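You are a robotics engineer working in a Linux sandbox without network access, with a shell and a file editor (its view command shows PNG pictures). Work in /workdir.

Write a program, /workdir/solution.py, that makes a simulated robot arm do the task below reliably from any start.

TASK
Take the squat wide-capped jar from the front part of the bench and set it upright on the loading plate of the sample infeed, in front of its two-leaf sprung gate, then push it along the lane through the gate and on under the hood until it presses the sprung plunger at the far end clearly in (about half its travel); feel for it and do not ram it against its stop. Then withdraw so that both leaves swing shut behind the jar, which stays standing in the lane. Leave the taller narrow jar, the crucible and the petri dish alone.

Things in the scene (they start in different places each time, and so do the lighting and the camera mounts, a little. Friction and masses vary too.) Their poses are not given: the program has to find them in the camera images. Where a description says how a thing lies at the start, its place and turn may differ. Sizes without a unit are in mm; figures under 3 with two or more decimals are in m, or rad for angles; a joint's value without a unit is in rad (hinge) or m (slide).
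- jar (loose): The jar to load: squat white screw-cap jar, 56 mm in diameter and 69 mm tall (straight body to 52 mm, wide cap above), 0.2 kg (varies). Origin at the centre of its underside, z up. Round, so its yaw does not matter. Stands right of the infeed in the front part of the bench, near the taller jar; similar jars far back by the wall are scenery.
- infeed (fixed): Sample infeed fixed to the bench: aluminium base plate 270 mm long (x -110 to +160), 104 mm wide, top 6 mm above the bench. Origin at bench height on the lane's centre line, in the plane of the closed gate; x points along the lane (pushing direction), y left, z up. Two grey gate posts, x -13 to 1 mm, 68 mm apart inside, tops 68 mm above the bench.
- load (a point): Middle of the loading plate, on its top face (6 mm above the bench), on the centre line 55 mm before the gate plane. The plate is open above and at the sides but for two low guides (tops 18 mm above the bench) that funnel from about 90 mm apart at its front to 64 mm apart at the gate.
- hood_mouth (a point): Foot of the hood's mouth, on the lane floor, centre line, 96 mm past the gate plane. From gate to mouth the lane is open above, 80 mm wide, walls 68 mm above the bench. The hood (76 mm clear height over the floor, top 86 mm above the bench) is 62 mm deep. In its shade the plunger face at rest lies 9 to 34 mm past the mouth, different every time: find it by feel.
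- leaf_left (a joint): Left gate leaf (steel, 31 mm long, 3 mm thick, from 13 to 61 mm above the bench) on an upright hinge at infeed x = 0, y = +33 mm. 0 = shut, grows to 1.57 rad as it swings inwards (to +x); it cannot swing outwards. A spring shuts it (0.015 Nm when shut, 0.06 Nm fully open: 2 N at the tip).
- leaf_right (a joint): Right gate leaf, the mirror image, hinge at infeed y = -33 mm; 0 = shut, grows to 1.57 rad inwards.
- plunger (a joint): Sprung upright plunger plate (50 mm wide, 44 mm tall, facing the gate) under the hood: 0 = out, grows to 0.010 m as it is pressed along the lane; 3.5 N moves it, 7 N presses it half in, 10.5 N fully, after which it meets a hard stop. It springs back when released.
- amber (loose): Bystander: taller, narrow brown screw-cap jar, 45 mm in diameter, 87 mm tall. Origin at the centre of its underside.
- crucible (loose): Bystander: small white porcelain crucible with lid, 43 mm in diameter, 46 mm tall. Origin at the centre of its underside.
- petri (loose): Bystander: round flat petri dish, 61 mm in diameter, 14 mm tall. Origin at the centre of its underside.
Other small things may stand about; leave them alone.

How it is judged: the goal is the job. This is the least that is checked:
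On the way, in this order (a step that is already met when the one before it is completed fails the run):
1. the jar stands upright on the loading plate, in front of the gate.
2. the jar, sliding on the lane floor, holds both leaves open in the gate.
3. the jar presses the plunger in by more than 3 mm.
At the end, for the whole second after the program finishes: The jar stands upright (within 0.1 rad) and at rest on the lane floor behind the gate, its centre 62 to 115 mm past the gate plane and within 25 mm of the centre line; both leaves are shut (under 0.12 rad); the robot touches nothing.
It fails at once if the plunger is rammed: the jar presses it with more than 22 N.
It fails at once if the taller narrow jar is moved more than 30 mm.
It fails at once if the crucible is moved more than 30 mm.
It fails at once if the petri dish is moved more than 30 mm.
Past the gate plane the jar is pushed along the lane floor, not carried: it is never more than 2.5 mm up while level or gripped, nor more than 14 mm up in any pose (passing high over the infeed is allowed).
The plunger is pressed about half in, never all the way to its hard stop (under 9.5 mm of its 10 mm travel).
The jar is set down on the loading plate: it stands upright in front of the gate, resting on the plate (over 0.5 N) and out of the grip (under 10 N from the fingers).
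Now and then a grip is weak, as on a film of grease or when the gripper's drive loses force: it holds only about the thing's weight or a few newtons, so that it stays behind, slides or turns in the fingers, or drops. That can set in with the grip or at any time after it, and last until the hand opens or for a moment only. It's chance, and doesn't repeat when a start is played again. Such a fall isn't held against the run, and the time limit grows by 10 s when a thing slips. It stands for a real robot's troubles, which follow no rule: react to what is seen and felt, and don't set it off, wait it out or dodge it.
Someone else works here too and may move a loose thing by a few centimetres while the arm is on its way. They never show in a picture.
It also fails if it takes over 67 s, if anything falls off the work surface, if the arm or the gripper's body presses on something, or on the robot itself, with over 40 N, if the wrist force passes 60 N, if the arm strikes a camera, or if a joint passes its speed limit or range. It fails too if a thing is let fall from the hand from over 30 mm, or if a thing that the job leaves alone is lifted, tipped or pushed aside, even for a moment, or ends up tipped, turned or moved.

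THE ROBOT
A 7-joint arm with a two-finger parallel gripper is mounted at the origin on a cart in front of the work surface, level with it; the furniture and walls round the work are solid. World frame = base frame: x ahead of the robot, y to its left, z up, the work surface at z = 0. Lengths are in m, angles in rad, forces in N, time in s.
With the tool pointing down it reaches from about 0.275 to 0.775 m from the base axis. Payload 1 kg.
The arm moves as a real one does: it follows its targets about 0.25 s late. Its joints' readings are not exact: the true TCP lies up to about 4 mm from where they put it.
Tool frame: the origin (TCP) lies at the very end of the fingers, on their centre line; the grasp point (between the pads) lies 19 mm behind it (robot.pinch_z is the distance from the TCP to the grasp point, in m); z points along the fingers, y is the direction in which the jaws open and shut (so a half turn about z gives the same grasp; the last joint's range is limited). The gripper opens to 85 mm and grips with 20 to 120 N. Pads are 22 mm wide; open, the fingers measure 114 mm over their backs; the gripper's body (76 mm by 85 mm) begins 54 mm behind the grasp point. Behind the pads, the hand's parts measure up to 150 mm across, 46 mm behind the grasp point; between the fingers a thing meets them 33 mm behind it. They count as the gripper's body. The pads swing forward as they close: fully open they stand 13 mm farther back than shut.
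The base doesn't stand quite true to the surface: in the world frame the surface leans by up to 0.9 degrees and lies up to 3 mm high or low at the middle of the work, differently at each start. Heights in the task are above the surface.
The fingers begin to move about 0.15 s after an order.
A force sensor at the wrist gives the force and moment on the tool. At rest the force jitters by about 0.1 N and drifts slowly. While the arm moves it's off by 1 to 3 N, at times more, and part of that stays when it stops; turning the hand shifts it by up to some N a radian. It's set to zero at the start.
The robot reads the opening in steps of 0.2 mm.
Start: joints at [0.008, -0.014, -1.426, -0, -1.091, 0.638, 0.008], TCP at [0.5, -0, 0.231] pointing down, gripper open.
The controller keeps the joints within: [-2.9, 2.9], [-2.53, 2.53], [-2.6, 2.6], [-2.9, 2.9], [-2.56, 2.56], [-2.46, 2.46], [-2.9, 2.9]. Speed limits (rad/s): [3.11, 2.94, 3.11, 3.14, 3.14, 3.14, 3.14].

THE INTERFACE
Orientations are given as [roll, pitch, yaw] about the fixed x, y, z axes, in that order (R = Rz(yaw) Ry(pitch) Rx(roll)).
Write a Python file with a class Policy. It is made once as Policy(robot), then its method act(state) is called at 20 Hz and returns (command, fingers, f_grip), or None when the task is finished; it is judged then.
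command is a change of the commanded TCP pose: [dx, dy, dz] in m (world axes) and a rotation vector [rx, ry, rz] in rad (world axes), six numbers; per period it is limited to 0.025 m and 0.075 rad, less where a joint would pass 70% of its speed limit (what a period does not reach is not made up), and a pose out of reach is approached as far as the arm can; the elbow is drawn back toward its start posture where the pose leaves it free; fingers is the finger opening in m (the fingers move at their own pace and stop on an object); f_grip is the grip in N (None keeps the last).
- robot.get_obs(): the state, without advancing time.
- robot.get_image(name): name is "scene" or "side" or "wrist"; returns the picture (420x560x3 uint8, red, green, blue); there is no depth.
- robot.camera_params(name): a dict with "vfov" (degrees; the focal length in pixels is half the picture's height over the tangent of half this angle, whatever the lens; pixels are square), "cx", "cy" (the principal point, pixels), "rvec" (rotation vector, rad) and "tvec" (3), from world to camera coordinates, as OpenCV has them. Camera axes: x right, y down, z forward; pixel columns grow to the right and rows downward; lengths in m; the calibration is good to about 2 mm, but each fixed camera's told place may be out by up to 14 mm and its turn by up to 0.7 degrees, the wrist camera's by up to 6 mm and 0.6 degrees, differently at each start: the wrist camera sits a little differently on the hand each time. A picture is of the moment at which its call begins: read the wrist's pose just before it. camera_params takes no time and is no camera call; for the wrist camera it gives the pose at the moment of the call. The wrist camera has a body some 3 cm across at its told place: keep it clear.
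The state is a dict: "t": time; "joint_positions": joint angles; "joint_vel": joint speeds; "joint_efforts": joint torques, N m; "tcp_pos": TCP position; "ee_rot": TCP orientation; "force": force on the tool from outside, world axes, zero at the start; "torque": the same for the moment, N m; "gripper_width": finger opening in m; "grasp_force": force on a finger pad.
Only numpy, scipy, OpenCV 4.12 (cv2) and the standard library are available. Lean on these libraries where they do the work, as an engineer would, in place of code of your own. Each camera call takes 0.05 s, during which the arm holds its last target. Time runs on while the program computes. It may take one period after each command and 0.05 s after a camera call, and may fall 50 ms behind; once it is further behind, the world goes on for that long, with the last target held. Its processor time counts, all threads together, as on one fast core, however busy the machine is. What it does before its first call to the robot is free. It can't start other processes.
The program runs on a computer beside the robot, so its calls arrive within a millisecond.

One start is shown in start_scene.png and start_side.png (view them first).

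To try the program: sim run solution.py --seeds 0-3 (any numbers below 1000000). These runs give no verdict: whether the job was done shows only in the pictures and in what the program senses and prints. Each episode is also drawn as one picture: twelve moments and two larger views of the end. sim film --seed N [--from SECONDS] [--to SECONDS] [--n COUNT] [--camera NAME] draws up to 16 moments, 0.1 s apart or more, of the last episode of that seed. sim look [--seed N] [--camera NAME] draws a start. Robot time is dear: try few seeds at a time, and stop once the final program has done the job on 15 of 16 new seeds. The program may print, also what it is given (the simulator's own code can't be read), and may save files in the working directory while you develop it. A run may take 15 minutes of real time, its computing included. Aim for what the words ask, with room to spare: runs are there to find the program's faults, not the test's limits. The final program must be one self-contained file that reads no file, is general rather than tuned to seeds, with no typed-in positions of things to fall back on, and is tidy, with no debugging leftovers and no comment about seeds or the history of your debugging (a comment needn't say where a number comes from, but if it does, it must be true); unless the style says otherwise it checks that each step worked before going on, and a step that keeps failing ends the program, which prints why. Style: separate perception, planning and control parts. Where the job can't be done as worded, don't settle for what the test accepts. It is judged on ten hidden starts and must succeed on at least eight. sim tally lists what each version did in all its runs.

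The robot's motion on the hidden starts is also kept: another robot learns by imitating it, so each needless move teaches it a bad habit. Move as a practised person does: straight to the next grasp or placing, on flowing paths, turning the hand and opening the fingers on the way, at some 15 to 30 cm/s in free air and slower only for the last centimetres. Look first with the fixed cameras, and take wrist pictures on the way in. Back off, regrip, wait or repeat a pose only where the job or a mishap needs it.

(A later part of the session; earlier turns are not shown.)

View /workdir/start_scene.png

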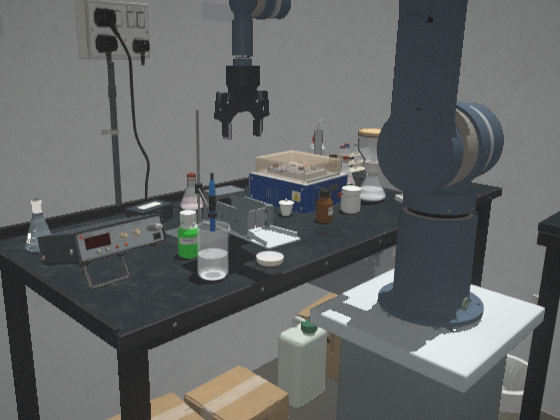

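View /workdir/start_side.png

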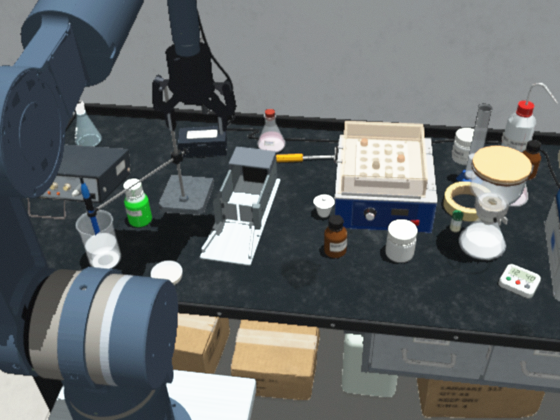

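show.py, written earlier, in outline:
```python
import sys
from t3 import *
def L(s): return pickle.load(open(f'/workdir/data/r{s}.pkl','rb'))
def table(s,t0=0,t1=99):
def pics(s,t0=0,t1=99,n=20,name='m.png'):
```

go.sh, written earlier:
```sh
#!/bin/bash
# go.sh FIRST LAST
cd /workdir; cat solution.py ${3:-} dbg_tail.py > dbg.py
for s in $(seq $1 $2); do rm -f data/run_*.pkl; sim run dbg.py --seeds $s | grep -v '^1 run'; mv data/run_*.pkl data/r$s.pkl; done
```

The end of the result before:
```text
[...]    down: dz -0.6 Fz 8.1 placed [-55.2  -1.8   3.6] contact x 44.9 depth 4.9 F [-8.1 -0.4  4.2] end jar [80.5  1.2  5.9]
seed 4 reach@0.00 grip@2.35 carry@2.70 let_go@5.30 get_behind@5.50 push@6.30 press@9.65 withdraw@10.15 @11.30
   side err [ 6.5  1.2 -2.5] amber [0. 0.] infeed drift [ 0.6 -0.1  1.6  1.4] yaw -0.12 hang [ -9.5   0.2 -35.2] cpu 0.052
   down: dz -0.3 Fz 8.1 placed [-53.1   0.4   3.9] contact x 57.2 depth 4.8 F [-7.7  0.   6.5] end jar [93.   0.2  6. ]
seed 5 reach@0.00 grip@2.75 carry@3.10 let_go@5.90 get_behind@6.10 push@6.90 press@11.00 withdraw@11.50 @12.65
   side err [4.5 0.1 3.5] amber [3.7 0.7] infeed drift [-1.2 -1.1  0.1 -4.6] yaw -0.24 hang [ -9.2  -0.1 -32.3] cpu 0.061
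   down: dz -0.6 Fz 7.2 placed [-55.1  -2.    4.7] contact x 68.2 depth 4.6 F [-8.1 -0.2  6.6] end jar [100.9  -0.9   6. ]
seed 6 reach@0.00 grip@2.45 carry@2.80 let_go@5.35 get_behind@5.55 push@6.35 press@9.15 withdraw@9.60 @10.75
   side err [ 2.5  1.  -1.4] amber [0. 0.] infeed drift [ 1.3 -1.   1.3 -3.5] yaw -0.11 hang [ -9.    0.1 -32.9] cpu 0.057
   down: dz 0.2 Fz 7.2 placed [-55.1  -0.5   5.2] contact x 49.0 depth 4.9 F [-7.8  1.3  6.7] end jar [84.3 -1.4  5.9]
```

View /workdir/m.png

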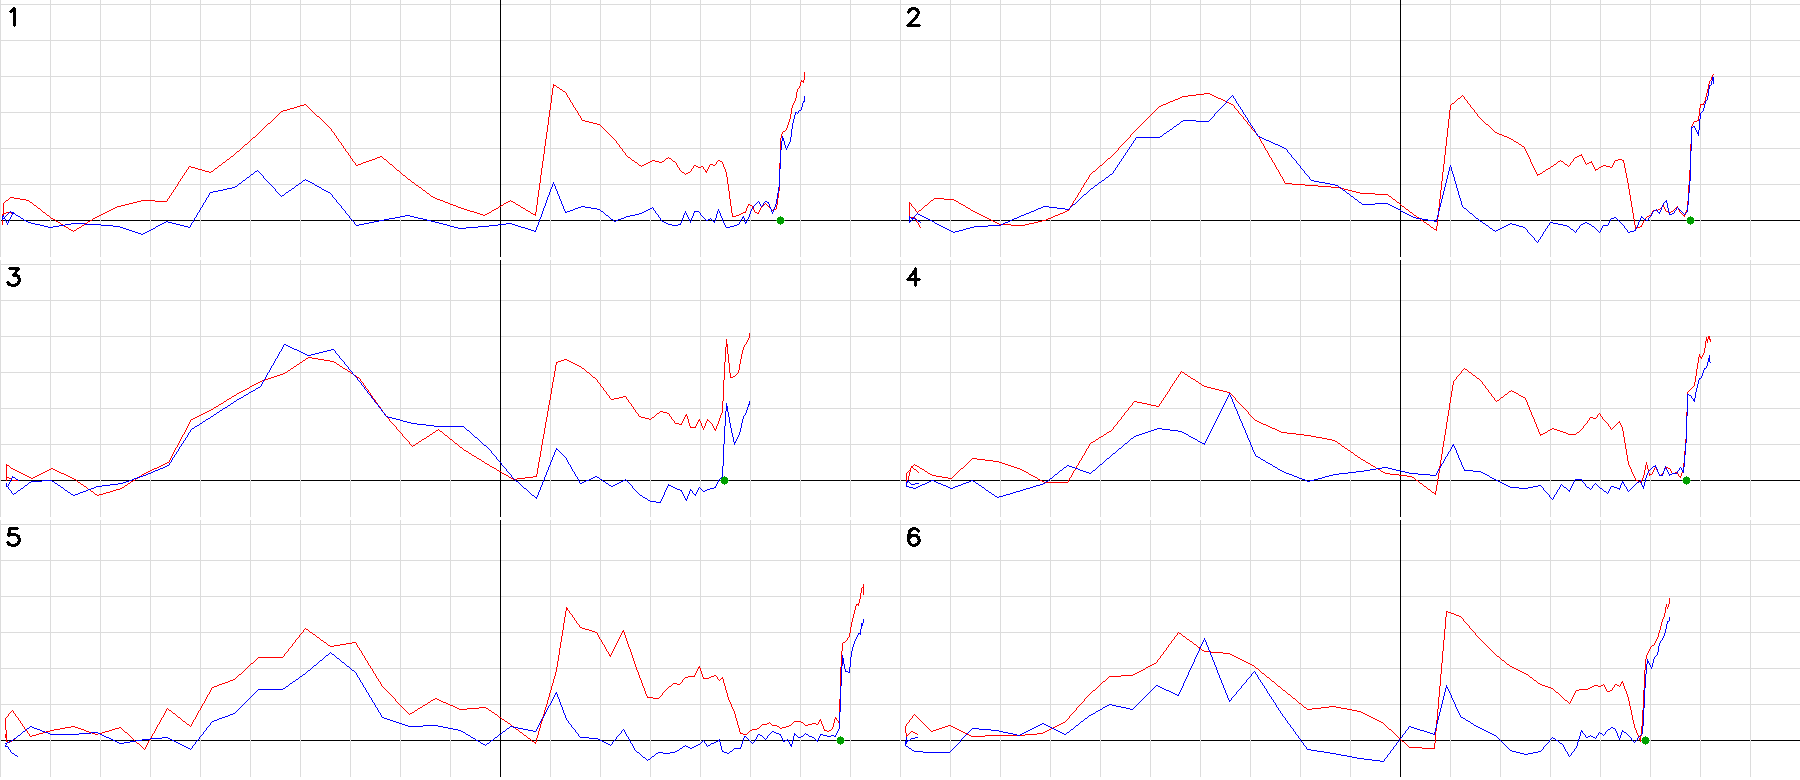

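```bash
cd /workdir; python3 show.py pics 3 1.4 3.7 15 "'m2.png'"
cat > extra_press.py <<'E'

_w=Job.withdraw; _p=Job.press
def _press(self,contact):
    for i,c in enumerate(_p(self,contact)):
        yield c
    for i in range(4):
        self.scene.wrist_view(); yield self.arm.command()
    self.scene.side_view()
Job.press=_press
def _wd(self):
    for i,c in enumerate(_w(self)):
        if i%2==0 and i<14: self.scene.wrist_view()
        yield c
Job.withdraw=_wd
E
./go.sh 6 6 extra_press.py; cat > t4.py <<'E'
from show import *
log,P=L(6); I=log[-1]['infeed']; ln=lambda p:(p-I[:3])@turn(I[3]); o=[]
for c,st,p,im,i in P:
    if log[i]['ph'].split('/')[0] in('_press','_wd','') and c=='wrist':
        tool=Rotation.from_euler('xyz',st['ee_rot']).as_matrix(); v=View(im,p,tool@log[i]['mount'])
        b=fit_jar(v,log[-1]['jar'],(14,8,3,3),[.004,.004,.0001],.1)
        print(st['t'],(ln(st['tcp_pos'])*1e3).round(2),(st['force']@turn(I[3])).round(1),(ln(b)*1e3).round(2)); o.append(cv2.resize(im[100:340,200:440],None,fx=1.6,fy=1.6))
save('m.png',tools.grid(o,4))
for e in log:
    if 9<e['st']['t']<9.3: print(e['st']['t'],(ln(e['st']['tcp_pos'])*1e3).round(2),(e['st']['force']@turn(I[3])).round(1))
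E
python3 t4.py
```

View /workdir/m2.png

View /workdir/m.png

```text
seed 6: ran (12.6 s)
  peaks (forces smoothed over 0.04 s; joint_speed as a share of its limit): {'wrist_N': 10.65, 'joint_speed': 0.22}
seed 6 drawn, picture: /workdir/pics/film_33_6.png
9.6 [53.58  0.17 36.48] [-7.3  1.1  6.6] [88.98 -1.56  5.92]
9.7 [53.99  0.19 36.47] [-7.7  1.1  6.8] [89.28 -1.54  5.92]
9.8 [54.18  0.2  36.46] [-7.7  1.1  7.1] [89.5  -1.53  5.92]
9.9 [54.27  0.21 36.46] [-8.2  1.4  7.1] [89.6  -1.53  5.92]
10.05 [54.34  0.21 36.46] [-7.9  1.2  7.1] [89.68 -1.52  5.92]
10.2 [54.36  0.21 36.46] [-8.1  1.2  7.1] [89.7  -1.55  5.92]
10.35 [54.36  0.21 36.46] [-8.3  1.3  6.9] [89.7  -1.52  5.92]
10.5 [52.79  0.3  36.57] [-5.   1.3  4.5] [88.28 -1.47  5.92]
10.65 [48.4   0.58 36.95] [-0.5 -0.6  0.1] [84.48 -1.53  5.91]
10.8 [43.59  0.97 43.28] [ 0.  -0.5 -1.5] [84.31 -1.46  5.91]
10.95 [37.23  1.42 59.17] [-0.7 -0.5  0.5] [84.25 -1.34  5.92]
11.25 [32.54  0.13 98.46] [ 0.1 -0.3  0.4] [84.27 -1.35  5.92]
9.05 [48.49  0.03 37.16] [-1.1  0.1  0.4]
9.1 [48.73  0.1  36.93] [-2.2  0.5  1.2]
9.15 [49.04  0.16 36.71] [-4.4  0.8  3.4]
9.2 [49.51  0.21 36.6 ] [-4.8  0.6  4.5]
9.25 [50.25  0.24 36.62] [-5.2  0.5  4. ]
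```

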